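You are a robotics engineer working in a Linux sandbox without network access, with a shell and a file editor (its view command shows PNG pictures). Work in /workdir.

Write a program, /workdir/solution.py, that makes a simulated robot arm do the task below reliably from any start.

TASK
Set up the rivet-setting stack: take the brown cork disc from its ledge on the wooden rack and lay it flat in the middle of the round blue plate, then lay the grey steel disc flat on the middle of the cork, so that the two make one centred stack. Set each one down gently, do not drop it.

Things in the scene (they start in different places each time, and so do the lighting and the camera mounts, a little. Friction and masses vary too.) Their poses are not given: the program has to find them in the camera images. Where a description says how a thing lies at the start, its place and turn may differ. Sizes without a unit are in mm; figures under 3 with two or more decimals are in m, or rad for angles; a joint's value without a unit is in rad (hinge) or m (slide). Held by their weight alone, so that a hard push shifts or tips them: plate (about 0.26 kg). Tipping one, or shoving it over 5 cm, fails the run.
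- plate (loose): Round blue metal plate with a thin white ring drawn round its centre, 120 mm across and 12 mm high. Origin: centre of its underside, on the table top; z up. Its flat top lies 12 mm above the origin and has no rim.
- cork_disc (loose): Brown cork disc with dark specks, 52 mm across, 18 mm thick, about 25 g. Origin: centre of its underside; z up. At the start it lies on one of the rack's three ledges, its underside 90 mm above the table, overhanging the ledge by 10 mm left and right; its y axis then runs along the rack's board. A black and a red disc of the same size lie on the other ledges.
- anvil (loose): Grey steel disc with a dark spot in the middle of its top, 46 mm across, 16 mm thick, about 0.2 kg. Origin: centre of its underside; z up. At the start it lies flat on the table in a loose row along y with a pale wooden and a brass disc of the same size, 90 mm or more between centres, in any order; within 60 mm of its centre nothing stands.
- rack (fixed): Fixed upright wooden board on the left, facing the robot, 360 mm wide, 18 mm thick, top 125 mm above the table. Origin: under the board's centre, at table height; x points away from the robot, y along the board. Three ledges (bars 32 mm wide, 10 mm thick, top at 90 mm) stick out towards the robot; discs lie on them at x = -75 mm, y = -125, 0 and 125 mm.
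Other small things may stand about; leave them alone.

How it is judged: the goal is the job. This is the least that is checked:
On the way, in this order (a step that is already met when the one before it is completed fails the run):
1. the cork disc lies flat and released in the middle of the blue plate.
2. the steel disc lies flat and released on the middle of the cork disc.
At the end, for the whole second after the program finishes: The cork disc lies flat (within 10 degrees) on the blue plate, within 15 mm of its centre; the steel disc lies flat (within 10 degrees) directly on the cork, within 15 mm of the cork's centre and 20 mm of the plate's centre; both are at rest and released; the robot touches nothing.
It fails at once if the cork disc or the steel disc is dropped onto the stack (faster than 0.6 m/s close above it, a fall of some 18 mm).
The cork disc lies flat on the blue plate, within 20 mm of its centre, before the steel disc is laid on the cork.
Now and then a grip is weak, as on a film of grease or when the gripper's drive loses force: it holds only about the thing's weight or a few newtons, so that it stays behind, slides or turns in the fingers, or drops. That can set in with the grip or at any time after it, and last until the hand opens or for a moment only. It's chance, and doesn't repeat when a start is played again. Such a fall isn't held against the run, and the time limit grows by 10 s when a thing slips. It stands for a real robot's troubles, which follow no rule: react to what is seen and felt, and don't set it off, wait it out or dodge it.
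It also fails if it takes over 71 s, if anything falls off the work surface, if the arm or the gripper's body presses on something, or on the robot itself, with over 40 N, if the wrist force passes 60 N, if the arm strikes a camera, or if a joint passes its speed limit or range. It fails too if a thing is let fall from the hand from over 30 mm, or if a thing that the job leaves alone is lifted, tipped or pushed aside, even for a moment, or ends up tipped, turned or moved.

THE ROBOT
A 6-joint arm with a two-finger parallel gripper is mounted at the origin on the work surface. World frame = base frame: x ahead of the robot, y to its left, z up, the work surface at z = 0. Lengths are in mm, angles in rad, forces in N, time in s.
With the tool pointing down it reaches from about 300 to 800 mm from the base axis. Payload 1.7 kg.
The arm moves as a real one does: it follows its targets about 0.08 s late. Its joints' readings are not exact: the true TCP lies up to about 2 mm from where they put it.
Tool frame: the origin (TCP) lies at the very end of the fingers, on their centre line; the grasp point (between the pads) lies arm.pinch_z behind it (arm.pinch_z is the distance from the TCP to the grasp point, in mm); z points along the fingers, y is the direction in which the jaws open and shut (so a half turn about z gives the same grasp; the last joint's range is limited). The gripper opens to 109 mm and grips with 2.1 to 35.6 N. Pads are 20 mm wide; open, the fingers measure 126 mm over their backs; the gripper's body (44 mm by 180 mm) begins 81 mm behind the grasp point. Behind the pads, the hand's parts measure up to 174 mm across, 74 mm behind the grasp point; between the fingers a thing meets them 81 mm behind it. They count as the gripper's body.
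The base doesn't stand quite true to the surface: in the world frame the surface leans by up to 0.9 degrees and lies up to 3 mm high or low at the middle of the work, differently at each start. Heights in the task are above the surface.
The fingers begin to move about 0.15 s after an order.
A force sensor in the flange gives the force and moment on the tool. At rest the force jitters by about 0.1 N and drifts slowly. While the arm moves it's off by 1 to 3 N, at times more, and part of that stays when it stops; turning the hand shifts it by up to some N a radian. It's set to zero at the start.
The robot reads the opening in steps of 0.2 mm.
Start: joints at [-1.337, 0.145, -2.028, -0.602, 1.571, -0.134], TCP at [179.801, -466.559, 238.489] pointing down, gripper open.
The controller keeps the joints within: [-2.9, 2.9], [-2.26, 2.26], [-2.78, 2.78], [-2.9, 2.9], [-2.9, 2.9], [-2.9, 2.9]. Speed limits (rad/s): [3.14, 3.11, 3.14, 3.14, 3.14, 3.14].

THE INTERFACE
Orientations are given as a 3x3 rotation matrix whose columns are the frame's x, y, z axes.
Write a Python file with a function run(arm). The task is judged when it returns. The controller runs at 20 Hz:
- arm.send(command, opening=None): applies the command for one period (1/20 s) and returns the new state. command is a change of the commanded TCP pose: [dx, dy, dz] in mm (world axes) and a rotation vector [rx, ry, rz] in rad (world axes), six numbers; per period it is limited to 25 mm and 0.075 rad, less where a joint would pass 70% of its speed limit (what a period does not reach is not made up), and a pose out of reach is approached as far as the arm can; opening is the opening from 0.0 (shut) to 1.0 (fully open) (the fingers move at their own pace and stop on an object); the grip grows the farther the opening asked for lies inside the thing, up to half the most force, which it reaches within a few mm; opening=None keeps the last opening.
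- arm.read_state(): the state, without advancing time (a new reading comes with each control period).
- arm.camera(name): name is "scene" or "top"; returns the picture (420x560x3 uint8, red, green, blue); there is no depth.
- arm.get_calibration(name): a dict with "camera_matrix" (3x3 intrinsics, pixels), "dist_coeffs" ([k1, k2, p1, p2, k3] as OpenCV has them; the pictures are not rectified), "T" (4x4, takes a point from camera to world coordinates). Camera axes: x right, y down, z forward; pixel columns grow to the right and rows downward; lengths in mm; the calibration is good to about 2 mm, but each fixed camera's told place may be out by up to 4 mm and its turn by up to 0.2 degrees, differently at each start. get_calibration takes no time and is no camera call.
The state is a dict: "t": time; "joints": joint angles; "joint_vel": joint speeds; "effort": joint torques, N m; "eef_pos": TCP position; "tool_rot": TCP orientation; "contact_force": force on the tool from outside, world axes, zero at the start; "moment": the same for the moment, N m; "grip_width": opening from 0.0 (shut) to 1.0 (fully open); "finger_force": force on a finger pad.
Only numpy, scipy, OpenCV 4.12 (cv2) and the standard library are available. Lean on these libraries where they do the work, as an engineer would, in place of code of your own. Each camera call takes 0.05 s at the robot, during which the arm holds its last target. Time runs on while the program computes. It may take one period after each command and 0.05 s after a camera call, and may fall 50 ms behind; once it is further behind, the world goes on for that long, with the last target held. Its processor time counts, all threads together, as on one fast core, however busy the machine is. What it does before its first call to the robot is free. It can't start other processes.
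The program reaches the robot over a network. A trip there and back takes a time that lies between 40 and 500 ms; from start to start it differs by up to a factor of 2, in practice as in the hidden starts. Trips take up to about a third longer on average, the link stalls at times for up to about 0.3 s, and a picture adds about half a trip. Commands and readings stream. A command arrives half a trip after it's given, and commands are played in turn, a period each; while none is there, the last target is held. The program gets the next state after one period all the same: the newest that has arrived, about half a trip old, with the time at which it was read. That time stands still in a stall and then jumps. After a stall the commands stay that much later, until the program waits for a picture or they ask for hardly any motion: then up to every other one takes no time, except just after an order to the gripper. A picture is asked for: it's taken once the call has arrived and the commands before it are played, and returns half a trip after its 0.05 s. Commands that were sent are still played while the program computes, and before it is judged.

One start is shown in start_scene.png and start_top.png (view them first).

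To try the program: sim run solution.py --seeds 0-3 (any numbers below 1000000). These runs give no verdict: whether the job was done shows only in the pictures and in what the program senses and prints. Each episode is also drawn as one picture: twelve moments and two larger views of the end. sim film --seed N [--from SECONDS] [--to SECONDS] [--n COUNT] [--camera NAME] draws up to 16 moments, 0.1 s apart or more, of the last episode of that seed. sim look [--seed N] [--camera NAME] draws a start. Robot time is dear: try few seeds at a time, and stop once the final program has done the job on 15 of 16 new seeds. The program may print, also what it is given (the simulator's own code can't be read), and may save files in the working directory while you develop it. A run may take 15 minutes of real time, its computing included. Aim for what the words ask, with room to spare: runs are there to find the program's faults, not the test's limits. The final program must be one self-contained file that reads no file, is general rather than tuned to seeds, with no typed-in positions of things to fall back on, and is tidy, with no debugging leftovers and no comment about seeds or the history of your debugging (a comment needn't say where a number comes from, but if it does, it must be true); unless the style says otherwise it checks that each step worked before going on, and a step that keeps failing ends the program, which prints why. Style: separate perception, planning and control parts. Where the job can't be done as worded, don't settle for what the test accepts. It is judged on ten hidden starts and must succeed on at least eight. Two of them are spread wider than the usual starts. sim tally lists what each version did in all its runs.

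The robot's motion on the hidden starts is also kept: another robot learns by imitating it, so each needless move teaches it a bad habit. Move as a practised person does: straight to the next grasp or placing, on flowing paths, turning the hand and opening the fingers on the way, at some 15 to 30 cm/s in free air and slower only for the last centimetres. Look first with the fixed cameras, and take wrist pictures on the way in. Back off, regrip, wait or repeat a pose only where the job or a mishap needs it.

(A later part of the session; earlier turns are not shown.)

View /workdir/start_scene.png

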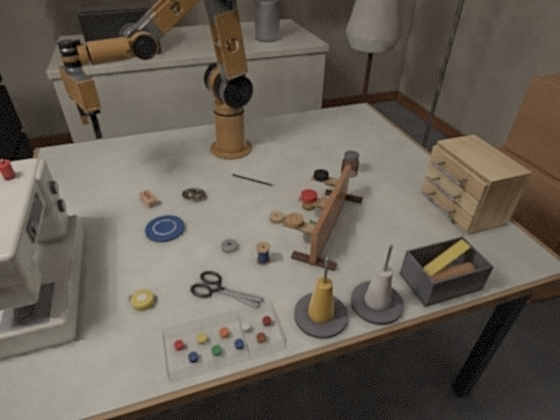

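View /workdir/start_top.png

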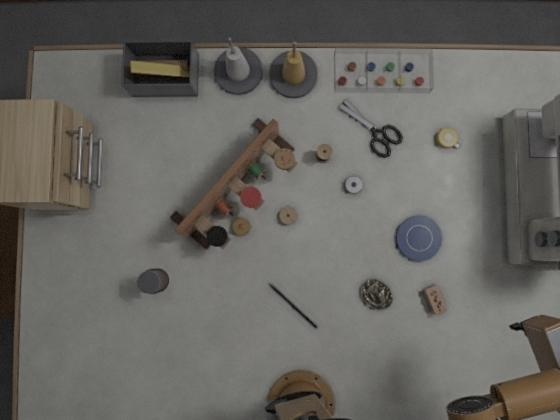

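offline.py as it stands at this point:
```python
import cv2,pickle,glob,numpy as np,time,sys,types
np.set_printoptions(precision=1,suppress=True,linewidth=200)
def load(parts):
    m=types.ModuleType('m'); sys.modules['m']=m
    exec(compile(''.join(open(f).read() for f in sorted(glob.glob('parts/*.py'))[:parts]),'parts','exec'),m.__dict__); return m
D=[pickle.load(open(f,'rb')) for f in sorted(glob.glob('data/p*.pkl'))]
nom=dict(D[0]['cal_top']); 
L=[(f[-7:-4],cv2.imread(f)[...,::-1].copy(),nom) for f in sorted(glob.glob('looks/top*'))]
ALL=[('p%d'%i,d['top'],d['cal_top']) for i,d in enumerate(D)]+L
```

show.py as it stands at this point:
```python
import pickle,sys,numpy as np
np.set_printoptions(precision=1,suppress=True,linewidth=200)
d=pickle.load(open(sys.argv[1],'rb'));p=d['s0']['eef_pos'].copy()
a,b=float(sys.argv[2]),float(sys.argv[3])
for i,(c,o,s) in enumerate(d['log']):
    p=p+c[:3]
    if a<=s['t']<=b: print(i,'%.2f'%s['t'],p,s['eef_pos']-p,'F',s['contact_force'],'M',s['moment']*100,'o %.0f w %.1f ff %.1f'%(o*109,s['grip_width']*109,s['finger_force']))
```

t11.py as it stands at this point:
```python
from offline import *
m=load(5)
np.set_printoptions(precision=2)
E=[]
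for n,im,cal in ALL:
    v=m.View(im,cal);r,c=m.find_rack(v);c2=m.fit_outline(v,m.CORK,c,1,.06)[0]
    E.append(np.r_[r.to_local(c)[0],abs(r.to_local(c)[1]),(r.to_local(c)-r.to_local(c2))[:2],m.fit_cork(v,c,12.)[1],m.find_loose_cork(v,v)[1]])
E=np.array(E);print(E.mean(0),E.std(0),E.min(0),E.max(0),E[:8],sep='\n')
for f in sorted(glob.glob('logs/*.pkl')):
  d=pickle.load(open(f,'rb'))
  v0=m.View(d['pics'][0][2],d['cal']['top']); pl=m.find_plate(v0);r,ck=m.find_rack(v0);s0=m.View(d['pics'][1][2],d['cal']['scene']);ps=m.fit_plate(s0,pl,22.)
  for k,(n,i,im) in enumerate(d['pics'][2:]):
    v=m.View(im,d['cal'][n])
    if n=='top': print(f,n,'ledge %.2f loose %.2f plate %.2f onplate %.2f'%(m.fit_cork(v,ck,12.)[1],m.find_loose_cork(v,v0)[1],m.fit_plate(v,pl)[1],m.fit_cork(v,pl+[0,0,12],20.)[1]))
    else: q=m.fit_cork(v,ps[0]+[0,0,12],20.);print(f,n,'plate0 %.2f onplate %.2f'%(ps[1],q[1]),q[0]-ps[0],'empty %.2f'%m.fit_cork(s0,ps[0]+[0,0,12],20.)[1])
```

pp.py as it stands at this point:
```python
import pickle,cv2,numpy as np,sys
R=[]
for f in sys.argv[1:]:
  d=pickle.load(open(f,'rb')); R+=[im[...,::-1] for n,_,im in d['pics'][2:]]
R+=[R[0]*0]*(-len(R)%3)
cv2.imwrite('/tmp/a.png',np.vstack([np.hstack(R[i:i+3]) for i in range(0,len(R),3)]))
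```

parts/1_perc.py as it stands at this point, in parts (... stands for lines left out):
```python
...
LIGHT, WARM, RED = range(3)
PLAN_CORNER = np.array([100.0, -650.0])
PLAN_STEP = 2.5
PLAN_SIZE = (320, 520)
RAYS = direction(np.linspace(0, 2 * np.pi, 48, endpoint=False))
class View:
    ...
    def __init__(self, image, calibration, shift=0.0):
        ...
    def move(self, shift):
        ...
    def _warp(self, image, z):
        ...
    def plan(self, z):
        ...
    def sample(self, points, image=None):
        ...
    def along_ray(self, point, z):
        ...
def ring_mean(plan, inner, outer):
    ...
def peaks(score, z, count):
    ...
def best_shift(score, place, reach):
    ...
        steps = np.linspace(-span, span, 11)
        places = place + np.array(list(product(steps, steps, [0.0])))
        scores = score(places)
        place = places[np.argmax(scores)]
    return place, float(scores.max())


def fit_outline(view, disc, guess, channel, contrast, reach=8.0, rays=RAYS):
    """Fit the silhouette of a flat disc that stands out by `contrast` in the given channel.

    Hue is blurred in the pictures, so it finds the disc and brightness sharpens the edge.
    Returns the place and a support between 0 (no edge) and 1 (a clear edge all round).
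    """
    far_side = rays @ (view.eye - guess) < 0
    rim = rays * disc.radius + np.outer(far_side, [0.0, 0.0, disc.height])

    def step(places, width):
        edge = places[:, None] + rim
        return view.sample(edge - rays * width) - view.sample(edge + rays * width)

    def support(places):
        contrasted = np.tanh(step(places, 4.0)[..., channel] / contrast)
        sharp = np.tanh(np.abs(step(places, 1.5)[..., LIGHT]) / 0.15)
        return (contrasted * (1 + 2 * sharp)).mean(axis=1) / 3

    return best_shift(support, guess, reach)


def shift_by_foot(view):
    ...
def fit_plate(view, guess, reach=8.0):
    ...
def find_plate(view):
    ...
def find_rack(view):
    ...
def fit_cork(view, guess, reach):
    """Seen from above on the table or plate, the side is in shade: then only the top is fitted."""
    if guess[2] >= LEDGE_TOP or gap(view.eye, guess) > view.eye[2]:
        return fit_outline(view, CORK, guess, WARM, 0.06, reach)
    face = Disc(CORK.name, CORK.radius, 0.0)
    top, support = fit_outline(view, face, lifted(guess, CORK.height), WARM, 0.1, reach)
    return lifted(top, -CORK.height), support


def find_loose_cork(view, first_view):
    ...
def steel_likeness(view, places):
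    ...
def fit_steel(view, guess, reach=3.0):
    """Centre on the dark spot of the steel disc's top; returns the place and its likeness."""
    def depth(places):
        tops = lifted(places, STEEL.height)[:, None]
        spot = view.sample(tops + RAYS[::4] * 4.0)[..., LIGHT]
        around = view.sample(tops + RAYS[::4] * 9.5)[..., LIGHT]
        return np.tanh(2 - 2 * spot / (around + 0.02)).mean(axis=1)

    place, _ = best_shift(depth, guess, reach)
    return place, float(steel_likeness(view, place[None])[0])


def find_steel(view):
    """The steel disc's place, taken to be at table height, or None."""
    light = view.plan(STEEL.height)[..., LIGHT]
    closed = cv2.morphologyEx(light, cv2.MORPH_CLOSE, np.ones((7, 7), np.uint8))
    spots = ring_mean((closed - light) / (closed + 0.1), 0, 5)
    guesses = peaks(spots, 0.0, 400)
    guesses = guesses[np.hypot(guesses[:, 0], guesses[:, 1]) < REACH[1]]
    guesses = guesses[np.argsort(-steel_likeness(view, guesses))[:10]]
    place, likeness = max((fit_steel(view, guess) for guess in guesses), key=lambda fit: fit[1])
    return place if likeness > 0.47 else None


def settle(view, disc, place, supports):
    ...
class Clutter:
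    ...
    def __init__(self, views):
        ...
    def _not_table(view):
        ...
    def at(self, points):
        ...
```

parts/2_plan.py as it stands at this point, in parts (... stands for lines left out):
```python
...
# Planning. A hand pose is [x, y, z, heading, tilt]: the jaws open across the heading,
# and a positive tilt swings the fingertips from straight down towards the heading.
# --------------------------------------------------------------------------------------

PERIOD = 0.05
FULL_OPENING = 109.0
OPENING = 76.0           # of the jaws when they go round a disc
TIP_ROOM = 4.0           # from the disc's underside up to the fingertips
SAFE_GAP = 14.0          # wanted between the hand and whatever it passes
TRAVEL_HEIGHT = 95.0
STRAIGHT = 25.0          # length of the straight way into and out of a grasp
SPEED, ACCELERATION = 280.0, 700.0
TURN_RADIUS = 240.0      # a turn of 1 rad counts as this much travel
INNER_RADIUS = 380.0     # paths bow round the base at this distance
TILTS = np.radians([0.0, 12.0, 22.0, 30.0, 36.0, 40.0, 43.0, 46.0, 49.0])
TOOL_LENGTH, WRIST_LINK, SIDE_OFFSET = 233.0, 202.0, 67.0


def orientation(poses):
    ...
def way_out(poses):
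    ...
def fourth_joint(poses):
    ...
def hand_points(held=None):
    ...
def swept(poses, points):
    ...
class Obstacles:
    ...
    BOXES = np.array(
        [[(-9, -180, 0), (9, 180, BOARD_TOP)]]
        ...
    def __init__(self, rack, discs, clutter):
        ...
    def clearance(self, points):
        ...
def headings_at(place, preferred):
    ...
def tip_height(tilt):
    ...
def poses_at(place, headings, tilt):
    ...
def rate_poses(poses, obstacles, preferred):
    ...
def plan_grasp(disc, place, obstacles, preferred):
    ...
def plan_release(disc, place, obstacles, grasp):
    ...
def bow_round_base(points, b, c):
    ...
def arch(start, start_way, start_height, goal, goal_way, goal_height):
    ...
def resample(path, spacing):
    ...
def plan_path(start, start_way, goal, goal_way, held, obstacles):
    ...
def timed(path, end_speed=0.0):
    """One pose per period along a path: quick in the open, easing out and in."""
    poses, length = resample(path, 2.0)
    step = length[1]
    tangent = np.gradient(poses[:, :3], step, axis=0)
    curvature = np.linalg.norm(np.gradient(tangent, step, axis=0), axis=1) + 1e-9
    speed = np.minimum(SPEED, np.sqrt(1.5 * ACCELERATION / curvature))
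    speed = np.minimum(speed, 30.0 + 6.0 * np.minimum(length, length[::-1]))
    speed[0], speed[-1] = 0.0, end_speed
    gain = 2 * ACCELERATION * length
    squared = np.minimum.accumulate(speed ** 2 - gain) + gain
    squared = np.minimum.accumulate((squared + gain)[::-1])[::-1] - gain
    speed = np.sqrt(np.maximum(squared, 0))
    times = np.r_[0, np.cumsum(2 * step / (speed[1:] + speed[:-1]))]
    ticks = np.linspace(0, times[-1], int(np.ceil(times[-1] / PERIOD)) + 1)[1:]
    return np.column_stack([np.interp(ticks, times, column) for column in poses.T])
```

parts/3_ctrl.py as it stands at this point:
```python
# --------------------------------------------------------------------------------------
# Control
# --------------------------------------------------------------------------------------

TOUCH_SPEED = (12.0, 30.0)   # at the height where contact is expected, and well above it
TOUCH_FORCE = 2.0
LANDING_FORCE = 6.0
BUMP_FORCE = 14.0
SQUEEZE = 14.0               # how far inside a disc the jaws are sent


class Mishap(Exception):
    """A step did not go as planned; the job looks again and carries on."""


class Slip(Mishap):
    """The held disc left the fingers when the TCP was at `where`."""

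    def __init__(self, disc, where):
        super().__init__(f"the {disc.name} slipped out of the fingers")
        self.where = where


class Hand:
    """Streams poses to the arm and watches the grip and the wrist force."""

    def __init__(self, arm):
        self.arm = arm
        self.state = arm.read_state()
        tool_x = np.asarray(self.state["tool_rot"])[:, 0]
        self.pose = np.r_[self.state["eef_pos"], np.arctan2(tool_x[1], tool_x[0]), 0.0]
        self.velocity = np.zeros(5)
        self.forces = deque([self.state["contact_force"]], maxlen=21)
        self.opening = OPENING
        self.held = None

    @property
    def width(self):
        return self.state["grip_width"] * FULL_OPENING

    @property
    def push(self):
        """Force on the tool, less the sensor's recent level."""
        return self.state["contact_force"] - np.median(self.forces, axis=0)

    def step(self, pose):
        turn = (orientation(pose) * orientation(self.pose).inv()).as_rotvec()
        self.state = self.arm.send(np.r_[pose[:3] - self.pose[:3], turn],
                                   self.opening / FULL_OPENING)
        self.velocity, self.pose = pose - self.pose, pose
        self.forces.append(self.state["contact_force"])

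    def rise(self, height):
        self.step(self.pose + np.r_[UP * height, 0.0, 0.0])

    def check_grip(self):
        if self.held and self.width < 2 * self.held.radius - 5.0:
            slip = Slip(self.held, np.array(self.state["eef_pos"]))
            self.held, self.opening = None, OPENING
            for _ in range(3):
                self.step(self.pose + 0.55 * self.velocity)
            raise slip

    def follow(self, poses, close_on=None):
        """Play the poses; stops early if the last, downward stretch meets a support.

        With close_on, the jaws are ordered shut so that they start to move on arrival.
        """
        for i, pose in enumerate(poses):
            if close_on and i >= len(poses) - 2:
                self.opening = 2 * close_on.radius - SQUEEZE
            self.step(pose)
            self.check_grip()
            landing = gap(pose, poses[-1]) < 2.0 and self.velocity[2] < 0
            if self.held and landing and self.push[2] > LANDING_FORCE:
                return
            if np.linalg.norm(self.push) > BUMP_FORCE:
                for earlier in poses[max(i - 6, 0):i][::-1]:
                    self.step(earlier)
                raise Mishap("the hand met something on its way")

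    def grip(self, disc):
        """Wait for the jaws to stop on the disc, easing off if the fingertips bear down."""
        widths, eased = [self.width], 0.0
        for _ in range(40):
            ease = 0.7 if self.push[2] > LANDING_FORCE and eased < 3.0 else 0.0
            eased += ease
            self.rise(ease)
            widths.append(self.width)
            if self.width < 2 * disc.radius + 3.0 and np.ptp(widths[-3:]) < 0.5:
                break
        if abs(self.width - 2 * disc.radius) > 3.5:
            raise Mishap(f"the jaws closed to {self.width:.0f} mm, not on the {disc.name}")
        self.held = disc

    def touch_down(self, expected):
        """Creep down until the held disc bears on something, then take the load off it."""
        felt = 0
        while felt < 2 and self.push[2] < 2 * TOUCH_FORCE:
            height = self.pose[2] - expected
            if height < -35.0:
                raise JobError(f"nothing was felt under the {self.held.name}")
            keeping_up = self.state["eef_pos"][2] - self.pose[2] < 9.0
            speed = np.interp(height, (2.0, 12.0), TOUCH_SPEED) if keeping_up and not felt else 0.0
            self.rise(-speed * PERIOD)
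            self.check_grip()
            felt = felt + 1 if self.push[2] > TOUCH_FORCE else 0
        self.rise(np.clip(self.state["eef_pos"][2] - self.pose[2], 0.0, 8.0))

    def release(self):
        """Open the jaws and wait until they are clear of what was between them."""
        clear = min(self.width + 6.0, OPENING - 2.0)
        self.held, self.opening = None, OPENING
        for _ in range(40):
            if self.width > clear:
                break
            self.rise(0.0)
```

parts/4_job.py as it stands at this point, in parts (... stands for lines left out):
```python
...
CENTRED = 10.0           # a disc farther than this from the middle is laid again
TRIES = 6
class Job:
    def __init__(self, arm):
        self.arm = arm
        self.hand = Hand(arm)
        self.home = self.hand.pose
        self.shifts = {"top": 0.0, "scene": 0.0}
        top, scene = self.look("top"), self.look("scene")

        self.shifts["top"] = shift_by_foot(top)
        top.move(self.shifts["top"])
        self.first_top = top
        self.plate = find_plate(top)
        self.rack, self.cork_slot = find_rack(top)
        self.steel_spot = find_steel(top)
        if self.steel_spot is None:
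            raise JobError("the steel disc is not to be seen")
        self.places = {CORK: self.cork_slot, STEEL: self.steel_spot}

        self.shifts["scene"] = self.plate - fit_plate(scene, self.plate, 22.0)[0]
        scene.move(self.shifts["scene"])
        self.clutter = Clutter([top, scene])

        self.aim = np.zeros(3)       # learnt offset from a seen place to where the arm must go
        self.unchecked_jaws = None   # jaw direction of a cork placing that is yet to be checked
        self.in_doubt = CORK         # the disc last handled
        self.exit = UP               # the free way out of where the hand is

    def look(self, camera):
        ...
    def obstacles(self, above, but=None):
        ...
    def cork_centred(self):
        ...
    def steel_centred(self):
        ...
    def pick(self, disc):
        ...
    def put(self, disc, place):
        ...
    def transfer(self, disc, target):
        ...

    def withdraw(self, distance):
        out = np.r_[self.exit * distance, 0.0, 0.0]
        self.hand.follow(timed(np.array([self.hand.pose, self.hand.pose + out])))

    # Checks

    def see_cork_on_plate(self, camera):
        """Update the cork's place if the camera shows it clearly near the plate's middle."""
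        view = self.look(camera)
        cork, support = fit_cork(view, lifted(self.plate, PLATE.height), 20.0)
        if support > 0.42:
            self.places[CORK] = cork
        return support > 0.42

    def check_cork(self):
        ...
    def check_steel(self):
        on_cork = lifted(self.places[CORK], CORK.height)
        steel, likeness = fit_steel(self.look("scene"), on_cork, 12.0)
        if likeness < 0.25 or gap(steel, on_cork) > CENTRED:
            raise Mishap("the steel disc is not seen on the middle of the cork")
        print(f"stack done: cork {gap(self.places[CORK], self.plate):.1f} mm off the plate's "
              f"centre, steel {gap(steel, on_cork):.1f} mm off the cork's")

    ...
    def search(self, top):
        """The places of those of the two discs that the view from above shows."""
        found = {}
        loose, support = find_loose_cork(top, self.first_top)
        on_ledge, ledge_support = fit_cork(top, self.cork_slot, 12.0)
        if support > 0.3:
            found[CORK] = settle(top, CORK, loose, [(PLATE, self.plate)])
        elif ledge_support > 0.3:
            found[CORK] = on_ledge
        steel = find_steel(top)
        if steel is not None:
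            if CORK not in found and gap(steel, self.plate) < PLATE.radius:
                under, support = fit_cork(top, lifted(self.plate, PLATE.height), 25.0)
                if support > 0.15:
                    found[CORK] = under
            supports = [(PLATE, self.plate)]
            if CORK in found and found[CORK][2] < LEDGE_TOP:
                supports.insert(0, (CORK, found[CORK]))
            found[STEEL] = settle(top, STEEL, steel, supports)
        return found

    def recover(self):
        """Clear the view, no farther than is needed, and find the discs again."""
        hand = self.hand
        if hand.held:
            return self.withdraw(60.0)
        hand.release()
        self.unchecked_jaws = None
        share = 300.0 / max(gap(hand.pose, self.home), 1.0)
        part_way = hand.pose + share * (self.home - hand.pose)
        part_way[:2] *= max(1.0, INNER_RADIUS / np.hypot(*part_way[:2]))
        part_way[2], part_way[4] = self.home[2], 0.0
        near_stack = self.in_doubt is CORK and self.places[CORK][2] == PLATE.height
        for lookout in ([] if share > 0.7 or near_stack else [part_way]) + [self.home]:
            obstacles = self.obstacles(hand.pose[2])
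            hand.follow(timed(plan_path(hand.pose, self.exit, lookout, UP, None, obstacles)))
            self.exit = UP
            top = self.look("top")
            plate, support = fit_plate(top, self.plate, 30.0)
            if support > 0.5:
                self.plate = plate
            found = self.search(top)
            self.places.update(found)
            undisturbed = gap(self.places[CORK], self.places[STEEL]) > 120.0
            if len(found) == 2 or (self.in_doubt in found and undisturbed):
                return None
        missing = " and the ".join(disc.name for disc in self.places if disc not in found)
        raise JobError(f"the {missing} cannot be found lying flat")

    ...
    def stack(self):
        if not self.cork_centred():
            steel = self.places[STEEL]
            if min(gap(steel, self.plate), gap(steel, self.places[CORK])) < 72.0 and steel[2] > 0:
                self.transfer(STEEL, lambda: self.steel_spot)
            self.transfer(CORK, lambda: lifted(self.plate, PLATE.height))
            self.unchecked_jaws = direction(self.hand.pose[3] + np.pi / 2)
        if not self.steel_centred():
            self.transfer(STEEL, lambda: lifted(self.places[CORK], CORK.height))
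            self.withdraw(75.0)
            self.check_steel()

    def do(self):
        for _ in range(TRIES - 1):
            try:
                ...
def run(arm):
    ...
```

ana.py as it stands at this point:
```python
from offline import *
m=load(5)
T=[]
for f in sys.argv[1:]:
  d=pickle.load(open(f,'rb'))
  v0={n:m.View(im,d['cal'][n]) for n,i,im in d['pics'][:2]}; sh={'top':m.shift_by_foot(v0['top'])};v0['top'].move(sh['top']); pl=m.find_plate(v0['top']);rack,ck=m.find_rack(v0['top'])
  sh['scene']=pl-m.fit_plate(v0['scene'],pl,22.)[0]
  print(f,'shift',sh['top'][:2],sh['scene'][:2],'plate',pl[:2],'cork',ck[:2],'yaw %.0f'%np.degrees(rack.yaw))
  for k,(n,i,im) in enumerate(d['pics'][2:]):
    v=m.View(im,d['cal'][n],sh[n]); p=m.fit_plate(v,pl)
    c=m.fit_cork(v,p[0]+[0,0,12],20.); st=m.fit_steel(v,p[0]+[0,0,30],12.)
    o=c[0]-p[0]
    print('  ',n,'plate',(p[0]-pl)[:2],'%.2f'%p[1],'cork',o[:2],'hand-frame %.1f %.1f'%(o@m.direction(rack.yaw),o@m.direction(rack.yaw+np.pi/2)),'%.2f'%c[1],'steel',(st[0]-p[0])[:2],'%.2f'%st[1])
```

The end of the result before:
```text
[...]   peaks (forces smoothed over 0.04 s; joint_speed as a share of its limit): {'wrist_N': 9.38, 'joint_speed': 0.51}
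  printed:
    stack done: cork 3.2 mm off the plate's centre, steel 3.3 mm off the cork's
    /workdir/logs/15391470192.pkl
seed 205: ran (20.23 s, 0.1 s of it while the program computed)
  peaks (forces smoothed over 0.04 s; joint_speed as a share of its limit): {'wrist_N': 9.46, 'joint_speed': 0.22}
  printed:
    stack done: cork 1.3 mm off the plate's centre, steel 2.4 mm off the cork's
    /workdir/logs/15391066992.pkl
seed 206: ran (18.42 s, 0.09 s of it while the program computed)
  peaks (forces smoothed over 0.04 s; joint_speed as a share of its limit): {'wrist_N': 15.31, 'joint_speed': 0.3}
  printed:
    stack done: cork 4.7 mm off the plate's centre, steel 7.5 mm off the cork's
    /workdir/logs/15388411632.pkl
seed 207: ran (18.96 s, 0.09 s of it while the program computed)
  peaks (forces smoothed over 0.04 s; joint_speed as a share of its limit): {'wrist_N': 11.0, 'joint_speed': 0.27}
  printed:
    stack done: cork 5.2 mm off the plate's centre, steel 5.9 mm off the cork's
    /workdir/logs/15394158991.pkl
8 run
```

```bash
cd /workdir; python3 ana.py logs/*.pkl; cat > zz.py <<'E'
from offline import *
m=load(5)
T=[]
for f in sys.argv[1:]:
  d=pickle.load(open(f,'rb'))
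  v0=m.View(d['pics'][0][2],d['cal']['top']); pl=m.find_plate(v0)
  for k,(n,i,im) in enumerate(d['pics'][2:]):
    v=m.View(im,d['cal'][n]); q=v.matrix@np.r_[pl+[0,0,20],1];u,w=(q[:2]/q[2]).astype(int)
    a=cv2.resize(im[w-30:w+30,u-30:u+30,::-1],(300,300),interpolation=cv2.INTER_CUBIC);a=cv2.convertScaleAbs(a,alpha=1.4);cv2.putText(a,f[-9:-4],(2,15),0,.5,(0,0,255));T.append(a)
T+=[T[0]*0]*(-len(T)%6)
cv2.imwrite('/tmp/a.png',np.vstack([np.hstack(T[i:i+6]) for i in range(0,len(T),6)]))
E
python3 zz.py logs/*.pkl
```

View /tmp/a.png

```text
logs/15372106354.pkl shift [3.8 4. ] [ 4.6 -0.7] plate [ 578.1 -326. ] cork [451.3 314.8] yaw 38
   top plate [-0.3 -0.1] 0.83 cork [ 1.8 -2.6] hand-frame -0.2 -3.2 0.66 steel [-9.4 -8. ] 0.02
   scene plate [-0.6 -0.3] 0.40 cork [19.8 -2.4] hand-frame 14.1 -14.1 0.33 steel [ 1.8 -3.8] 0.72
logs/15372566162.pkl shift [ 0.6 -2.6] [0.4 4.4] plate [ 528.5 -190.1] cork [510.6 169.8] yaw 23
   top plate [1.8 0.7] 0.78 cork [2.  1.4] hand-frame 2.4 0.5 0.73 steel [4.2 7. ] 0.00
   scene plate [-1.   0.6] 0.45 cork [3.2 2.4] hand-frame 3.9 0.9 0.45 steel [6.6 3.1] 0.84
logs/15372862462.pkl shift [-3.7 -1.9] [-7.5  0.9] plate [ 507.4 -384.4] cork [551.5 227.9] yaw 69
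   top plate [-0.1 -0.1] 0.80 cork [-5.4  6. ] hand-frame 3.7 7.2 0.57 steel [-4.6 11.9] 0.00
   scene plate [-2.2 -0.1] 0.49 cork [2.6 3.4] hand-frame 4.1 -1.2 0.45 steel [2.8 5.8] 0.63
logs/15374170393.pkl shift [-2.   1.8] [-7.   1.8] plate [ 396.  -289.8] cork [427.4 279.7] yaw 68
   top plate [-0.5  1.4] 0.75 cork [1.4 0.8] hand-frame 1.3 -1.0 0.61 steel [3.  8.9] 0.00
   scene plate [-1.   0.4] 0.48 cork [3.8 2.2] hand-frame 3.5 -2.7 0.39 steel [ 0. -1.] 0.16
   top plate [-0.2  0.5] 0.75 cork [1.8 3.8] hand-frame 4.2 -0.2 0.41 steel [1.4 1.3] 0.92
logs/15388411632.pkl shift [-2.9 -0. ] [0.7 2. ] plate [ 557.9 -181.3] cork [704.2 120.2] yaw 48
   top plate [0.2 0.2] 0.71 cork [-2.4  3.6] hand-frame 1.1 4.2 0.55 steel [-3.1 11. ] 0.01
   scene plate [-1.1 -0.4] 0.29 cork [3.  2.8] hand-frame 4.1 -0.4 0.28 steel [6.6 3.4] 0.72
logs/15391066992.pkl shift [-1.9 -3.5] [3.5 0.9] plate [ 486.  -429.5] cork [544.1 310.4] yaw 63
   top plate [ 0.  -0.1] 0.82 cork [ 1.2 -0.4] hand-frame 0.2 -1.3 0.71 steel [-2.3 10.3] 0.00
   scene plate [-1.5 -0.3] 0.61 cork [4.  2.4] hand-frame 4.0 -2.5 0.43 steel [0.4 1. ] 0.51
logs/15391470192.pkl shift [-4.1  3. ] [-2.4  1.3] plate [ 572.7 -359.8] cork [591.4  41.5] yaw 27
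   top plate [0.3 0.2] 0.79 cork [ 2.6 -1.2] hand-frame 1.8 -2.3 0.68 steel [ 2.2 10.3] 0.01
   scene plate [-1.1 -0.2] 0.63 cork [4.8 1.4] hand-frame 4.9 -0.9 0.49 steel [ 1.1 -1.8] 0.57
logs/15394158991.pkl shift [7.3 0.5] [15.4 -0.2] plate [ 441.5 -348.6] cork [522.1 336.3] yaw 41
   top plate [-4.8  6.6] 0.83 cork [ 7.2 -2.2] hand-frame 4.0 -6.4 0.68 steel [8.3 7.7] 0.01
   scene plate [-4.8  6.7] 0.61 cork [12.6  8. ] hand-frame 14.7 -2.3 0.38 steel [ 9.1 -7.7] 0.53
```

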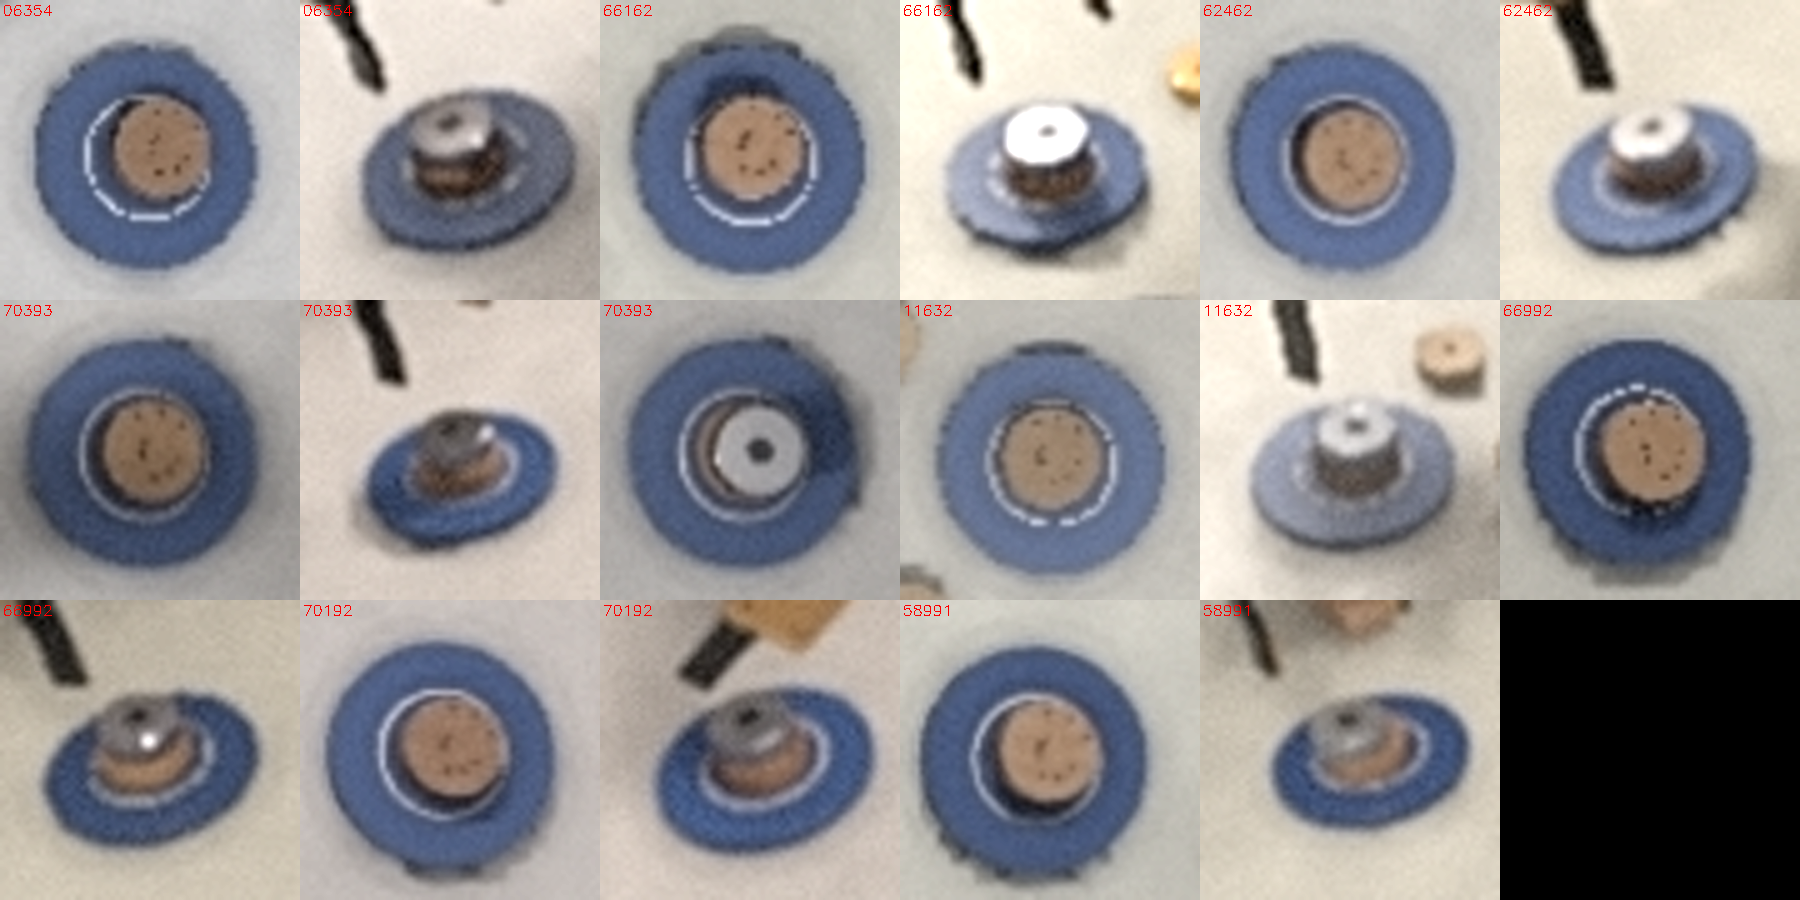

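```bash
cd /workdir; python3 show.py logs/15394158991.pkl 4.2 5.4 | cut -c1-130; python3 show.py logs/15394158991.pkl 8.6 10.6| cut -c1-130
cat > t12.py <<'E'
from offline import *
m=load(5)
def dep(view,guess):
    def depth(places):
        tops = m.lifted(places, 16)[:, None]
        spot = view.sample(tops + m.RAYS[::4] * 4.0)[..., 0]
        around = view.sample(tops + m.RAYS[::4] * 9.5)[..., 0]
        return np.tanh(2 - 2 * spot / (around + 0.02)).mean(axis=1)
    p,s=m.best_shift(depth,guess,12.);t=m.lifted(p,16)
    return s,np.percentile(view.sample(t+m.RAYS*11)[:,0],15)/view.sample(t+m.RAYS*2)[:,0].mean(),np.median(view.sample(t+m.RAYS*8)[:,1]),m.steel_likeness(view,p[None])[0]
for f in sorted(glob.glob('logs/*.pkl')+glob.glob('old/*.pkl')):
  d=pickle.load(open(f,'rb'))
  v0=m.View(d['pics'][0][2],d['cal']['top']); pl=m.find_plate(v0);s0=m.View(d['pics'][1][2],d['cal']['scene']);ps=m.fit_plate(s0,pl,22.)[0]
  print(f,'empty %.2f %.2f %.2f %.2f'%dep(s0,ps+[0,0,30]),*['| %.2f %.2f %.2f %.2f'%dep(m.View(im,d['cal'][n]),ps+[0,0,30]) for n,i,im in d['pics'][2:] if n=='scene'])
E
python3 t12.py
```

```text
76 4.24 [516.  313.3 141.3] [-12.8 -44.4  13.7] F [-0.6  2.  -0. ] M [ 3.2  1.1 -1.7] o 76 w 75.9 ff 0.0
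77 4.29 [518.6 322.8 136.9] [-11.6 -40.9  16.3] F [ 0.5 -0.4  1.2] M [ 1.6  1.6 -0.8] o 76 w 75.9 ff 0.0
78 4.33 [520.5 330.  131.8] [-10.4 -37.3  19.5] F [-0.3  1.8  2. ] M [ 3.8  2.  -2.4] o 76 w 75.9 ff 0.0
79 4.39 [521.6 334.5 126.1] [ -7.5 -27.3  21.6] F [-0.   3.6 -0.3] M [ 5.4  0.5 -1.9] o 76 w 75.9 ff 0.0
80 4.44 [522.1 336.2 120. ] [ -5.2 -18.2  23.7] F [ 0.6  3.  -0.2] M [ 8.   1.6 -1.9] o 76 w 75.9 ff 0.0
81 4.49 [522.1 336.3 112.7] [-3.4 -9.7 25.7] F [-0.1  1.7  0.8] M [ 8.7 -1.  -1.2] o 76 w 75.9 ff 0.0
82 4.54 [522.1 336.3 106.6] [-3.1 -4.2 25. ] F [-1.4  2.6 -1.4] M [ 9.1  0.7 -1.9] o 76 w 75.9 ff 0.0
83 4.59 [522.1 336.3 102.1] [-3.  -1.1 22.7] F [-1.5  2.5  0.5] M [ 8.5  2.1 -1.7] o 76 w 75.9 ff 0.0
84 4.64 [522.1 336.3  98.7] [-2.1  0.2 20. ] F [-2.9  2.1 -0.4] M [ 4.1  4.8 -2.9] o 76 w 75.9 ff 0.0
85 4.68 [522.1 336.3  96.2] [-0.9  0.8 18.2] F [-0.6  1.8  0.9] M [ 3.3 -0.8 -1.7] o 76 w 75.9 ff 0.0
86 4.74 [522.1 336.3  95. ] [-0.5  1.  13.3] F [-1.9  1.5  0.3] M [ 4.3  4.8 -2.9] o 38 w 75.9 ff 0.0
87 4.79 [522.1 336.3  94. ] [-0.7  0.9  9.7] F [-2.   3.   0.4] M [ 4.1  5.3 -2.3] o 38 w 75.9 ff 0.0
88 4.84 [522.1 336.3  94. ] [-0.8  0.9  6.2] F [-0.8  1.1 -1. ] M [ 0.9  1.3 -2.4] o 38 w 75.9 ff 0.0
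89 4.89 [522.1 336.3  94. ] [-0.9  0.8  3.8] F [-1.5  1.5 -1.3] M [ 1.3  1.1 -1.5] o 38 w 75.9 ff 0.0
90 4.94 [522.1 336.3  94. ] [-0.8  0.9  2.5] F [-2.   1.1 -0.7] M [ 2.3  2.8 -1.2] o 38 w 75.9 ff 0.0
91 4.99 [522.1 336.3  94. ] [-0.7  0.9  1.9] F [-1.3  1.4 -0.1] M [ 2.1  1.6 -1.3] o 38 w 72.6 ff 0.0
92 5.03 [522.1 336.3  94. ] [-0.6  1.   1.9] F [-1.5  1.4 -0.4] M [ 2.2  2.2 -1.8] o 38 w 67.4 ff 0.0
93 5.09 [522.1 336.3  94. ] [-0.6  1.   2. ] F [-1.6  1.4 -0.3] M [ 5.   3.  -1.3] o 38 w 58.9 ff 0.0
94 5.14 [522.1 336.3  94. ] [-0.5  0.8  2. ] F [-1.2  1.6 -0.2] M [ 8.6  4.6 -1.3] o 38 w 51.8 ff 18.6
95 5.19 [522.1 336.3  94. ] [-0.3  0.6  2. ] F [-0.8  1.2 -0.4] M [ 2.6  1.3 -2. ] o 38 w 51.7 ff 17.8
96 5.23 [522.1 336.3  94. ] [-0.2  0.4  2. ] F [-1.1  1.1  0.7] M [ 6.5  6.2 -2.2] o 38 w 51.7 ff 17.8
97 5.29 [522.1 336.3  95. ] [0.1 0.3 0.9] F [-1.5  1.7  2. ] M [ 9.1 13.2 -1.2] o 38 w 51.7 ff 17.8
98 5.34 [522.1 336.3  96.2] [ 0.2  0.2 -0.3] F [-1.7  1.8  3.8] M [11.5 19.6 -1.1] o 38 w 51.7 ff 17.8
99 5.39 [522.1 336.3  98.8] [ 0.3  0.1 -2.8] F [-1.5  2.2  4. ] M [20.1 14.3 -2.8] o 38 w 51.7 ff 17.8
164 8.64 [ 441.5 -348.6   32. ] [-1.9 -0.2 10.5] F [-1.   1.3 -0.9] M [ 3.   1.4 -1.1] o 38 w 51.8 ff 11.5
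165 8.69 [ 441.5 -348.6   32. ] [-1.8 -0.3  6.6] F [-1.3  0.7 -0.3] M [ 2.7  3.5 -1. ] o 38 w 51.8 ff 11.5
166 8.74 [ 441.5 -348.6   30.5] [-1.7 -0.4  5.4] F [-1.   1.1 -0.5] M [ 2.5  3.1 -1.3] o 38 w 51.8 ff 11.5
167 8.76 [ 441.5 -348.6   29. ] [-1.7 -0.5  6.2] F [-0.2  0.3 -0.8] M [ 1.9  0.6 -2.3] o 38 w 51.8 ff 11.5
168 8.84 [ 441.5 -348.6   27.5] [-1.4 -0.7  5.5] F [-0.5  1.2 -1. ] M [ 3.6  1.2 -1.7] o 38 w 51.8 ff 11.5
169 8.88 [ 441.5 -348.6   26.1] [-1.1 -1.1  6.8] F [-1.1  1.3  0.1] M [ 3.1  2.8 -1.9] o 38 w 51.8 ff 11.5
170 8.93 [ 441.5 -348.6   24.7] [-0.6 -1.6  7.7] F [-1.3  1.5  0. ] M [ 1.4  1.6 -1.6] o 38 w 51.8 ff 11.5
171 8.99 [ 441.5 -348.6   23.5] [-0.3 -1.8  7.6] F [-0.9  1.5 -0.3] M [ 1.9  2.3 -1.5] o 38 w 51.8 ff 11.5
172 9.04 [ 441.5 -348.6   22.4] [-0.4 -1.7  6.9] F [-0.9  1.3  0.1] M [ 1.9  2.3 -2.1] o 38 w 51.8 ff 11.5
173 9.09 [ 441.5 -348.6   21.4] [-0.4 -1.4  5.9] F [-1.   1.8 -0.9] M [ 4.   1.2 -1.7] o 38 w 51.8 ff 11.5
174 9.13 [ 441.5 -348.6   20.5] [-0.4 -1.1  5.3] F [-1.1  0.6 -0.5] M [ 1.   2.8 -0.8] o 38 w 51.8 ff 11.5
175 9.19 [ 441.5 -348.6   19.7] [-0.4 -0.8  4.3] F [-1.1  2.   0.1] M [ 3.1  1.4 -1.2] o 38 w 51.8 ff 11.5
176 9.24 [ 441.5 -348.6   19. ] [-0.3 -0.6  3.9] F [-1.4  1.3 -0.2] M [ 2.2  3.3 -1.4] o 38 w 51.8 ff 11.5
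177 9.29 [ 441.5 -348.6   18.3] [-0.2 -0.6  3.6] F [-1.2  1.6 -0.4] M [ 3.4  5.2 -2. ] o 38 w 51.8 ff 11.5
178 9.34 [ 441.5 -348.6   17.6] [-0.1 -0.5  3.3] F [-1.6  1.1 -0.2] M [ 2.7  1.8 -0.9] o 38 w 51.8 ff 11.5
179 9.39 [ 441.5 -348.6   17. ] [ 0.  -0.5  3.2] F [-1.2  1.5 -0.8] M [ 3.   1.5 -3.1] o 38 w 51.8 ff 11.5
180 9.43 [ 441.5 -348.6   16.4] [ 0.  -0.5  3.2] F [-0.6  1.1 -0.2] M [ 2.8  0.7 -2.9] o 38 w 51.8 ff 11.5
181 9.48 [ 441.5 -348.6   15.8] [ 0.1 -0.5  3.2] F [-0.6  1.8  0.7] M [ 8.7  6.2 -3.1] o 38 w 51.8 ff 11.5
182 9.53 [ 441.5 -348.6   15.2] [ 0.2 -0.6  3.4] F [-1.2  1.8  1.5] M [11.3  5.9 -1.5] o 38 w 51.8 ff 11.5
183 9.58 [ 441.5 -348.6   14.6] [ 0.3 -0.7  3.4] F [-0.2  2.   1.3] M [11.   5.  -2.1] o 38 w 51.8 ff 11.5
184 9.64 [ 441.5 -348.6   14. ] [ 0.3 -0.6  3.4] F [-1.   2.1  1.4] M [ 8.1  3.9 -1.6] o 38 w 51.8 ff 11.5
185 9.69 [ 441.5 -348.6   13.4] [ 0.3 -0.6  3.3] F [-0.8  1.   0.7] M [ 5.3  2.7 -1.6] o 38 w 51.8 ff 11.5
186 9.73 [ 441.5 -348.6   12.8] [ 0.4 -0.8  3.6] F [-0.9  1.3  5.4] M [22.8 17.1 -1. ] o 38 w 51.8 ff 13.5
187 9.79 [ 441.5 -348.6   16.4] [ 1.  -1.3  0.1] F [-0.9  1.8  7.6] M [28.  21.2 -2.6] o 38 w 51.8 ff 12.3
188 9.84 [ 441.5 -348.6   16.4] [ 1.4 -1.8  0.1] F [-1.   2.3  9.8] M [37.1 24.8 -1.8] o 76 w 51.8 ff 12.4
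189 9.88 [ 441.5 -348.6   16.4] [ 1.8 -2.1  0.1] F [-1.3  1.8 11.8] M [40.5 28.7 -2.6] o 76 w 51.8 ff 12.6
190 9.94 [ 441.5 -348.6   16.4] [ 1.8 -2.2  0.2] F [-0.6  1.8  4.7] M [14.6  7.2 -3.1] o 76 w 51.8 ff 9.5
191 9.99 [ 441.5 -348.6   16.4] [ 1.8 -2.1  0.4] F [-0.9  1.5 -0.2] M [ 2.9  2.3 -2.2] o 76 w 51.8 ff 10.3
192 10.04 [ 441.5 -348.6   16.4] [ 1.5 -1.8  0.2] F [-1.3  1.5  2. ] M [ 7.4  3.5 -2.5] o 76 w 51.8 ff 12.1
193 10.09 [ 441.5 -348.6   16.4] [ 1.4 -1.8  0.2] F [-0.6  0.6  0.8] M [-11.7  -5.1  -1.4] o 76 w 54.4 ff 0.7
194 10.10 [ 441.5 -348.6   16.4] [ 1.4 -1.7  0.2] F [-0.4  0.9  1.2] M [-7.2 -6.5 -1.1] o 76 w 55.3 ff 0.8
195 10.18 [ 441.5 -348.6   16.4] [ 1.1 -1.5  0.2] F [-1.   1.4 -0.9] M [-0.9 -3.2 -2.2] o 76 w 66.4 ff 0.2
196 10.24 [ 441.5 -348.6   17.5] [ 1.  -1.4 -0.7] F [-0.8  1.7 -1.1] M [ 2.9 -0.7 -1.7] o 76 w 73.0 ff 0.0
197 10.28 [ 441.5 -348.6   18.6] [ 1.  -1.4 -1.6] F [-0.8  1.9 -0.9] M [ 3.4 -0.5 -2.9] o 76 w 74.7 ff 0.0
198 10.33 [ 441.5 -348.6   21.1] [ 1.  -1.4 -3.8] F [-0.8  1.5 -0.6] M [ 3.4  0.6 -1.4] o 76 w 75.6 ff 0.0
199 10.39 [ 441.5 -348.6   24.4] [ 0.7 -1.  -7. ] F [-1.   1.5 -0.5] M [ 2.3  1.8 -1.2] o 76 w 75.9 ff 0.0
200 10.44 [ 441.5 -348.6   28.9] [  0.4  -0.7 -10.9] F [-1.4  1.6 -1.5] M [ 2.4  0.  -0.7] o 76 w 75.9 ff 0.0
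201 10.49 [ 441.5 -348.6   34.9] [  0.1  -0.5 -15.6] F [-1.1  0.2 -0.7] M [ 1.5  1.  -1.4] o 76 w 75.9 ff 0.0
202 10.54 [ 441.5 -348.6   42.6] [ -0.1  -0.3 -21. ] F [-1.6  0.4 -1.1] M [ 1.   2.5 -2.3] o 76 w 75.9 ff 0.0
203 10.59 [ 441.6 -347.8   52. ] [ -0.3  -1.  -26.9] F [-1.2  0.6 -0.5] M [ 3.6  2.2 -2. ] o 76 w 75.9 ff 0.0
logs/15372106354.pkl empty 0.22 1.02 -0.09 0.06 | 0.57 1.50 -0.00 0.71
logs/15372566162.pkl empty 0.30 1.07 -0.10 0.08 | 0.48 1.51 -0.04 0.83
logs/15372862462.pkl empty 0.24 1.03 -0.13 0.08 | 0.45 1.41 -0.03 0.63
logs/15374170393.pkl empty 0.38 1.05 -0.15 0.10 | 0.49 1.40 -0.00 0.23
logs/15388411632.pkl empty 0.11 1.02 -0.07 0.03 | 0.52 1.55 -0.03 0.72
logs/15391066992.pkl empty 0.40 1.06 -0.15 0.05 | 0.61 1.81 -0.02 0.52
logs/15391470192.pkl empty 0.34 1.03 -0.21 0.06 | 0.66 1.87 -0.02 0.57
logs/15394158991.pkl empty 0.36 1.05 -0.17 0.10 | 0.54 1.54 -0.01 0.52
old/14665601721.pkl empty 0.31 1.03 -0.13 0.06 | 0.50 1.21 -0.03 0.05 | 0.50 1.50 -0.02 0.70
old/14668237174.pkl empty 0.30 1.04 -0.15 0.09 | 0.32 1.06 -0.06 0.07 | 0.44 1.40 -0.02 0.54
old/15088600981.pkl empty 0.36 1.01 -0.17 0.03 | 0.63 1.78 0.00 0.52
old/15107561088.pkl empty 0.36 1.02 -0.20 0.05 | 0.61 1.79 -0.01 0.39
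old/15126076258.pkl empty 0.38 1.10 -0.20 0.14 | 0.54 1.56 -0.00 0.44
old/15130124799.pkl empty 0.42 1.10 -0.11 0.14 | 0.48 1.41 0.00 0.37
old/15214175488.pkl empty 0.36 1.01 -0.19 0.07 | 0.66 2.02 -0.02 0.79
old/15214579178.pkl empty 0.18 1.01 -0.05 0.05 | 0.46 1.50 -0.03 0.88
old/15237050622.pkl empty 0.31 1.04 -0.07 0.04 | 0.54 1.64 -0.01 0.66
```

```bash
cd /workdir; python3 - <<'E'
import pickle,glob,numpy as np
np.set_printoptions(precision=2,suppress=True)
for f in sorted(glob.glob('logs/*.pkl')):
    d=pickle.load(open(f,'rb'));V=np.array([s['joint_vel'] for _,_,s in d['log']]);Q=np.array([s['joints'] for _,_,s in d['log']])
    i=np.abs(V).max(1).argmax();print(f,np.abs(V).max(0),d['log'][i][2]['t'],d['log'][i][0],Q.min(0),Q.max(0))

def sub(p,*prs):
    s=open(p).read()
    for a,b in prs:
        assert a in s,a
        s=s.replace(a,b)
    open(p,'w').write(s)
sub('parts/1_perc.py',
("reach=8.0, rays=RAYS):","reach=8.0, rays=RAYS, sharpen=2.0):"),
("return (contrasted * (1 + 2 * sharp)).mean(axis=1) / 3","return (contrasted * (1 + sharpen * sharp)).mean(axis=1) / (1 + sharpen)"),
('''    """Seen from above on the table or plate, the side is in shade: then only the top is fitted."""
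''','''    """Fit the cork disc; returns its place and the support.

    Seen from above on the table or plate, its side is in shade and shadows and the plate's
    ring add false edges, so there only the hue of the top face is fitted.
    """
'''),
("lifted(guess, CORK.height), WARM, 0.1, reach)","lifted(guess, CORK.height), WARM, 0.15, reach,\n                               sharpen=0.0)"),
('''def find_steel(''','''def spot_contrast(view, place):
    """How many times brighter the steel disc's face is than its spot; about 1 with no disc."""
    top = lifted(place, STEEL.height)
    face = np.percentile(view.sample(top + RAYS * 11.0)[:, LIGHT], 15)
    return float(face / (view.sample(top + RAYS * 2.0)[:, LIGHT].mean() + 0.01))


def find_steel('''),
('''returns the place and its likeness."""''','''returns the disc's place."""'''),
('''    place, _ = best_shift(depth, guess, reach)
    return place, float(steel_likeness(view, place[None])[0])''','''    return best_shift(depth, guess, reach)[0]'''),
('''    place, likeness = max((fit_steel(view, guess) for guess in guesses), key=lambda fit: fit[1])
    return place if likeness > 0.47 else None''','''    places = np.array([fit_steel(view, guess) for guess in guesses])
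    likeness = steel_likeness(view, places)
    return places[np.argmax(likeness)] if likeness.max() > 0.47 else None'''))
sub('parts/2_plan.py',("TIP_ROOM = 4.0 ","TIP_ROOM = 4.5 "),
('''    speed = np.minimum(speed, 30.0''','''    last_joint = poses[:, 3] - np.arctan2(poses[:, 1], poses[:, 0])
    speed = np.minimum(speed, TURN_SPEED / (np.abs(np.gradient(last_joint, step)) + 1e-9))
    speed = np.minimum(speed, 30.0'''),
("SPEED, ACCELERATION = 280.0, 700.0","SPEED, ACCELERATION, TURN_SPEED = 280.0, 700.0, 1.2"))
sub('parts/3_ctrl.py',
('''        """Open the jaws and wait until they are clear of what was between them."""''','''        """Open the jaws, easing upwards as they part so that no fingertip drags the plate."""'''),
('''        for _ in range(40):
            if self.width > clear:
                break
            self.rise(0.0)''','''        for tick in range(40):
            if self.width > clear:
                break
            self.rise(0.6 if 0 < tick < 6 else 0.0)'''))
sub('parts/4_job.py',
('''        view = self.look(camera)
''','''        view = self.look(camera)
        if camera == "top":
            self.see_plate(view)
'''),
('''    def see_cork_on_plate''','''    def see_plate(self, top):
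        """Update the place of the plate, which is loose, if the view shows all of it."""
        plate, support = fit_plate(top, self.plate, 25.0)
        if support > 0.85 * self.plate_support:
            self.plate = plate

    def see_cork_on_plate'''),
('''        self.rack, self.cork_slot = find_rack(top)
''','''        self.plate_support = fit_plate(top, self.plate)[1]
        self.rack, self.cork_slot = find_rack(top)
'''),
('''            plate, support = fit_plate(top, self.plate, 30.0)
            if support > 0.5:
                self.plate = plate
''','''            self.see_plate(top)
'''),
('''        steel, likeness = fit_steel(self.look("scene"), on_cork, 12.0)
        if likeness < 0.25 or gap(steel, on_cork) > CENTRED:
            raise Mishap("the steel disc is not seen on the middle of the cork")
        print(f"stack done: cork {gap(self.places[CORK], self.plate):.1f} mm off the plate's "
              f"centre, steel {gap(steel, on_cork):.1f} mm off the cork's")
''','''        scene = self.look("scene")
        steel = fit_steel(scene, on_cork, 12.0)
        if spot_contrast(scene, steel) < 1.25 or gap(steel, on_cork) > CENTRED:
            raise Mishap("the steel disc is not seen on the middle of the cork")
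        self.places[STEEL] = steel
'''),
('''            self.check_steel()
''','''            self.check_steel()
        cork, steel = self.places[CORK], self.places[STEEL]
        print(f"stack done: cork {gap(cork, self.plate):.1f} mm off the plate's centre, "
              f"steel {gap(steel, cork):.1f} mm off the cork's")
'''),
("        elif ledge_support > 0.3:","        elif ledge_support > 0.72 * fit_cork(self.first_top, self.cork_slot, 2.0)[1]:"),
('''            if CORK not in found and gap(steel, self.plate) < PLATE.radius:
                under, support = fit_cork(top, lifted(self.plate, PLATE.height), 25.0)
                if support > 0.15:
                    found[CORK] = under
''','''            if CORK not in found and gap(steel, self.places[CORK]) < CORK.radius + 10.0:
                found[CORK] = self.places[CORK]     # hidden under the steel disc
'''),
("if support > 0.3:\n            found[CORK]","if support > 0.27:\n            found[CORK]"))
E
sed -i 's/st=m.fit_steel(v,p\[0\]+\[0,0,30\],12.)/st=m.fit_steel(v,p[0]+[0,0,30],12.);st=(st,m.spot_contrast(v,st))/' ana.py; python3 ana.py logs/*.pkl old/1521* | grep -v shift; sed -i "s#'logs/#'old/#" t11.py;python3 t11.py | grep ledge
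```

```text
logs/15372106354.pkl [0.57 1.07 0.86 1.13 0.03 0.54] 11.45 [-0.26  0.59 -9.63  0.    0.    0.  ] [-1.34 -0.1  -2.51 -1.75  1.57 -1.28] [ 0.49  0.94 -1.59 -0.6   1.57 -0.02]
logs/15372566162.pkl [0.63 0.89 0.53 0.82 0.1  0.62] 10.75 [ 0.    0.   -4.55  0.    0.    0.  ] [-1.34 -0.1  -2.47 -1.59  1.57 -0.87] [ 0.42  0.81 -1.98 -0.6   1.57  0.02]
logs/15372862462.pkl [0.56 1.08 0.77 1.11 0.01 0.54] 14.3417 [  2.41 -10.13   6.49   0.     0.     0.  ] [-1.34 -0.11 -2.52 -1.77  1.57 -1.96] [ 0.28  0.92 -1.71 -0.6   1.57 -0.07]
logs/15374170393.pkl [0.67 0.77 0.49 0.68 0.04 0.87] 19.4083 [-3.7  -3.02  1.49 -0.   -0.   -0.05] [-1.34 -0.09 -2.5  -1.47  1.57 -1.65] [ 0.45  0.82 -2.03 -0.6   1.57 -0.06]
logs/15388411632.pkl [0.63 0.94 0.84 0.84 0.03 0.62] 11.5083 [-0.    0.   -2.55  0.    0.    0.  ] [-1.34  0.05 -2.4  -1.61  1.57 -1.27] [ 0.46  0.88 -1.34 -0.6   1.57 -0.03]
logs/15391066992.pkl [0.54 0.66 0.69 0.6  0.05 0.53] 4.6 [ 0.01  0.03 -7.28  0.    0.    0.  ] [-1.34 -0.11 -2.45 -1.28  1.57 -1.93] [ 0.41  0.93 -1.65 -0.6   1.57 -0.05]
logs/15391470192.pkl [0.64 0.8  0.87 1.6  0.69 0.97] 10.2583 [-2.51 12.69 -0.    0.01 -0.02  0.  ] [-1.34  0.04 -2.5  -2.73  0.87 -1.13] [-0.04  1.39 -1.54 -0.6   2.    1.48]
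logs/15394158991.pkl [0.59 0.82 0.67 0.76 0.01 0.57] 12.3917 [ 0.   -0.   -5.99  0.    0.    0.  ] [-1.34 -0.11 -2.46 -1.51  1.57 -1.3 ] [ 0.47  0.82 -1.76 -0.6   1.57 -0.02]
   top plate [-0.3 -0.1] 0.83 cork [ 2.2 -1.8] hand-frame 0.6 -2.8 0.74 steel [-9.4 -8. ] 1.07
   scene plate [-0.6 -0.3] 0.40 cork [19.6 -3.2] hand-frame 13.4 -14.6 0.34 steel [ 1.8 -3.8] 1.46
   top plate [1.8 0.7] 0.78 cork [3.8 2.4] hand-frame 4.4 0.7 0.73 steel [4.2 7. ] 1.26
   scene plate [-1.   0.6] 0.45 cork [3.2 2.4] hand-frame 3.9 0.9 0.45 steel [6.6 3.1] 1.50
   top plate [-0.1 -0.1] 0.80 cork [-2.2  4.6] hand-frame 3.5 3.7 0.68 steel [-4.6 11.9] 1.11
   scene plate [-2.2 -0.1] 0.49 cork [2.6 3.4] hand-frame 4.1 -1.2 0.45 steel [2.8 5.8] 1.39
   top plate [-0.5  1.4] 0.75 cork [1.6 0.8] hand-frame 1.4 -1.2 0.70 steel [3.  8.9] 1.12
   scene plate [-1.   0.4] 0.48 cork [3.8 2.2] hand-frame 3.5 -2.7 0.39 steel [ 0. -1.] 1.30
   top plate [-0.2  0.5] 0.75 cork [2. 3.] hand-frame 3.5 -0.7 0.42 steel [1.4 1.3] 2.39
   top plate [0.2 0.2] 0.71 cork [-0.8  4.4] hand-frame 2.7 3.5 0.61 steel [-3.1 11. ] 1.14
   scene plate [-1.1 -0.4] 0.29 cork [3.  2.8] hand-frame 4.1 -0.4 0.28 steel [6.6 3.4] 1.53
   top plate [ 0.  -0.1] 0.82 cork [-2.   0.8] hand-frame -0.2 2.1 0.70 steel [-2.3 10.3] 1.12
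   scene plate [-1.5 -0.3] 0.61 cork [4.  2.4] hand-frame 4.0 -2.5 0.43 steel [0.4 1. ] 1.76
   top plate [0.3 0.2] 0.79 cork [-0.4  0.4] hand-frame -0.2 0.5 0.72 steel [ 2.2 10.3] 1.14
   scene plate [-1.1 -0.2] 0.63 cork [4.8 1.4] hand-frame 4.9 -0.9 0.49 steel [ 1.1 -1.8] 1.80
   top plate [-4.8  6.6] 0.83 cork [ 5.2 -1. ] hand-frame 3.2 -4.2 0.69 steel [8.3 7.7] 1.18
   scene plate [-4.8  6.7] 0.61 cork [12.6  8. ] hand-frame 14.7 -2.3 0.38 steel [ 9.1 -7.7] 1.50
   top plate [0. 0.] 0.82 cork [-3.  19.8] hand-frame 5.1 19.4 0.09 steel [ -4.4 -13.3] 1.01
   top plate [ 0.  -0.2] 0.84 cork [ 0.  -0.2] hand-frame -0.1 -0.2 0.74 steel [1.2 8.4] 1.19
   top plate [ 0.  -0.2] 0.82 cork [-0.4 -0.2] hand-frame -0.4 -0.0 0.74 steel [1.7 8.5] 1.19
   scene plate [-1.4 -0.2] 0.61 cork [17.8 -3.2] hand-frame 15.1 -10.0 0.44 steel [ 4.  -3.2] 1.96
   top plate [0. 0.] 0.73 cork [ 3.4 18. ] hand-frame 15.0 10.5 0.06 steel [-13.8 -12.2] 1.00
   top plate [0. 0.] 0.76 cork [-0.6 -1.8] hand-frame -1.7 -0.9 0.73 steel [-3.8  7.2] 1.13
   top plate [0. 0.] 0.73 cork [-1.  -2.2] hand-frame -2.3 -0.9 0.72 steel [-3.8  7.2] 1.16
   scene plate [-0.2 -0.8] 0.26 cork [ 1.  -4.6] hand-frame -2.5 -4.0 0.28 steel [ 7.8 -6. ] 1.48
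old/14665601721.pkl top ledge 0.20 loose 0.70 plate 0.69 onplate 0.70
old/14665601721.pkl top ledge 0.20 loose 0.35 plate 0.37 onplate 0.21
old/14668237174.pkl top ledge 0.33 loose 0.73 plate 0.76 onplate 0.74
old/14668237174.pkl top ledge 0.32 loose 0.32 plate 0.27 onplate 0.35
old/15088600981.pkl top ledge 0.21 loose 0.64 plate 0.72 onplate 0.65
old/15107561088.pkl top ledge 0.17 loose 0.67 plate 0.81 onplate 0.68
old/15126076258.pkl top ledge 0.17 loose 0.72 plate 0.78 onplate 0.73
old/15130124799.pkl top ledge 0.24 loose 0.65 plate 0.82 onplate 0.66
old/15214175488.pkl top ledge 0.16 loose 0.46 plate 0.82 onplate 0.09
old/15214175488.pkl top ledge 0.18 loose 0.73 plate 0.84 onplate 0.74
old/15214175488.pkl top ledge 0.17 loose 0.72 plate 0.83 onplate 0.74
old/15214579178.pkl top ledge 0.19 loose 0.50 plate 0.73 onplate 0.06
old/15214579178.pkl top ledge 0.21 loose 0.72 plate 0.76 onplate 0.73
old/15214579178.pkl top ledge 0.19 loose 0.71 plate 0.73 onplate 0.72
old/15237050622.pkl top ledge 0.16 loose 0.55 plate 0.63 onplate 0.55
```

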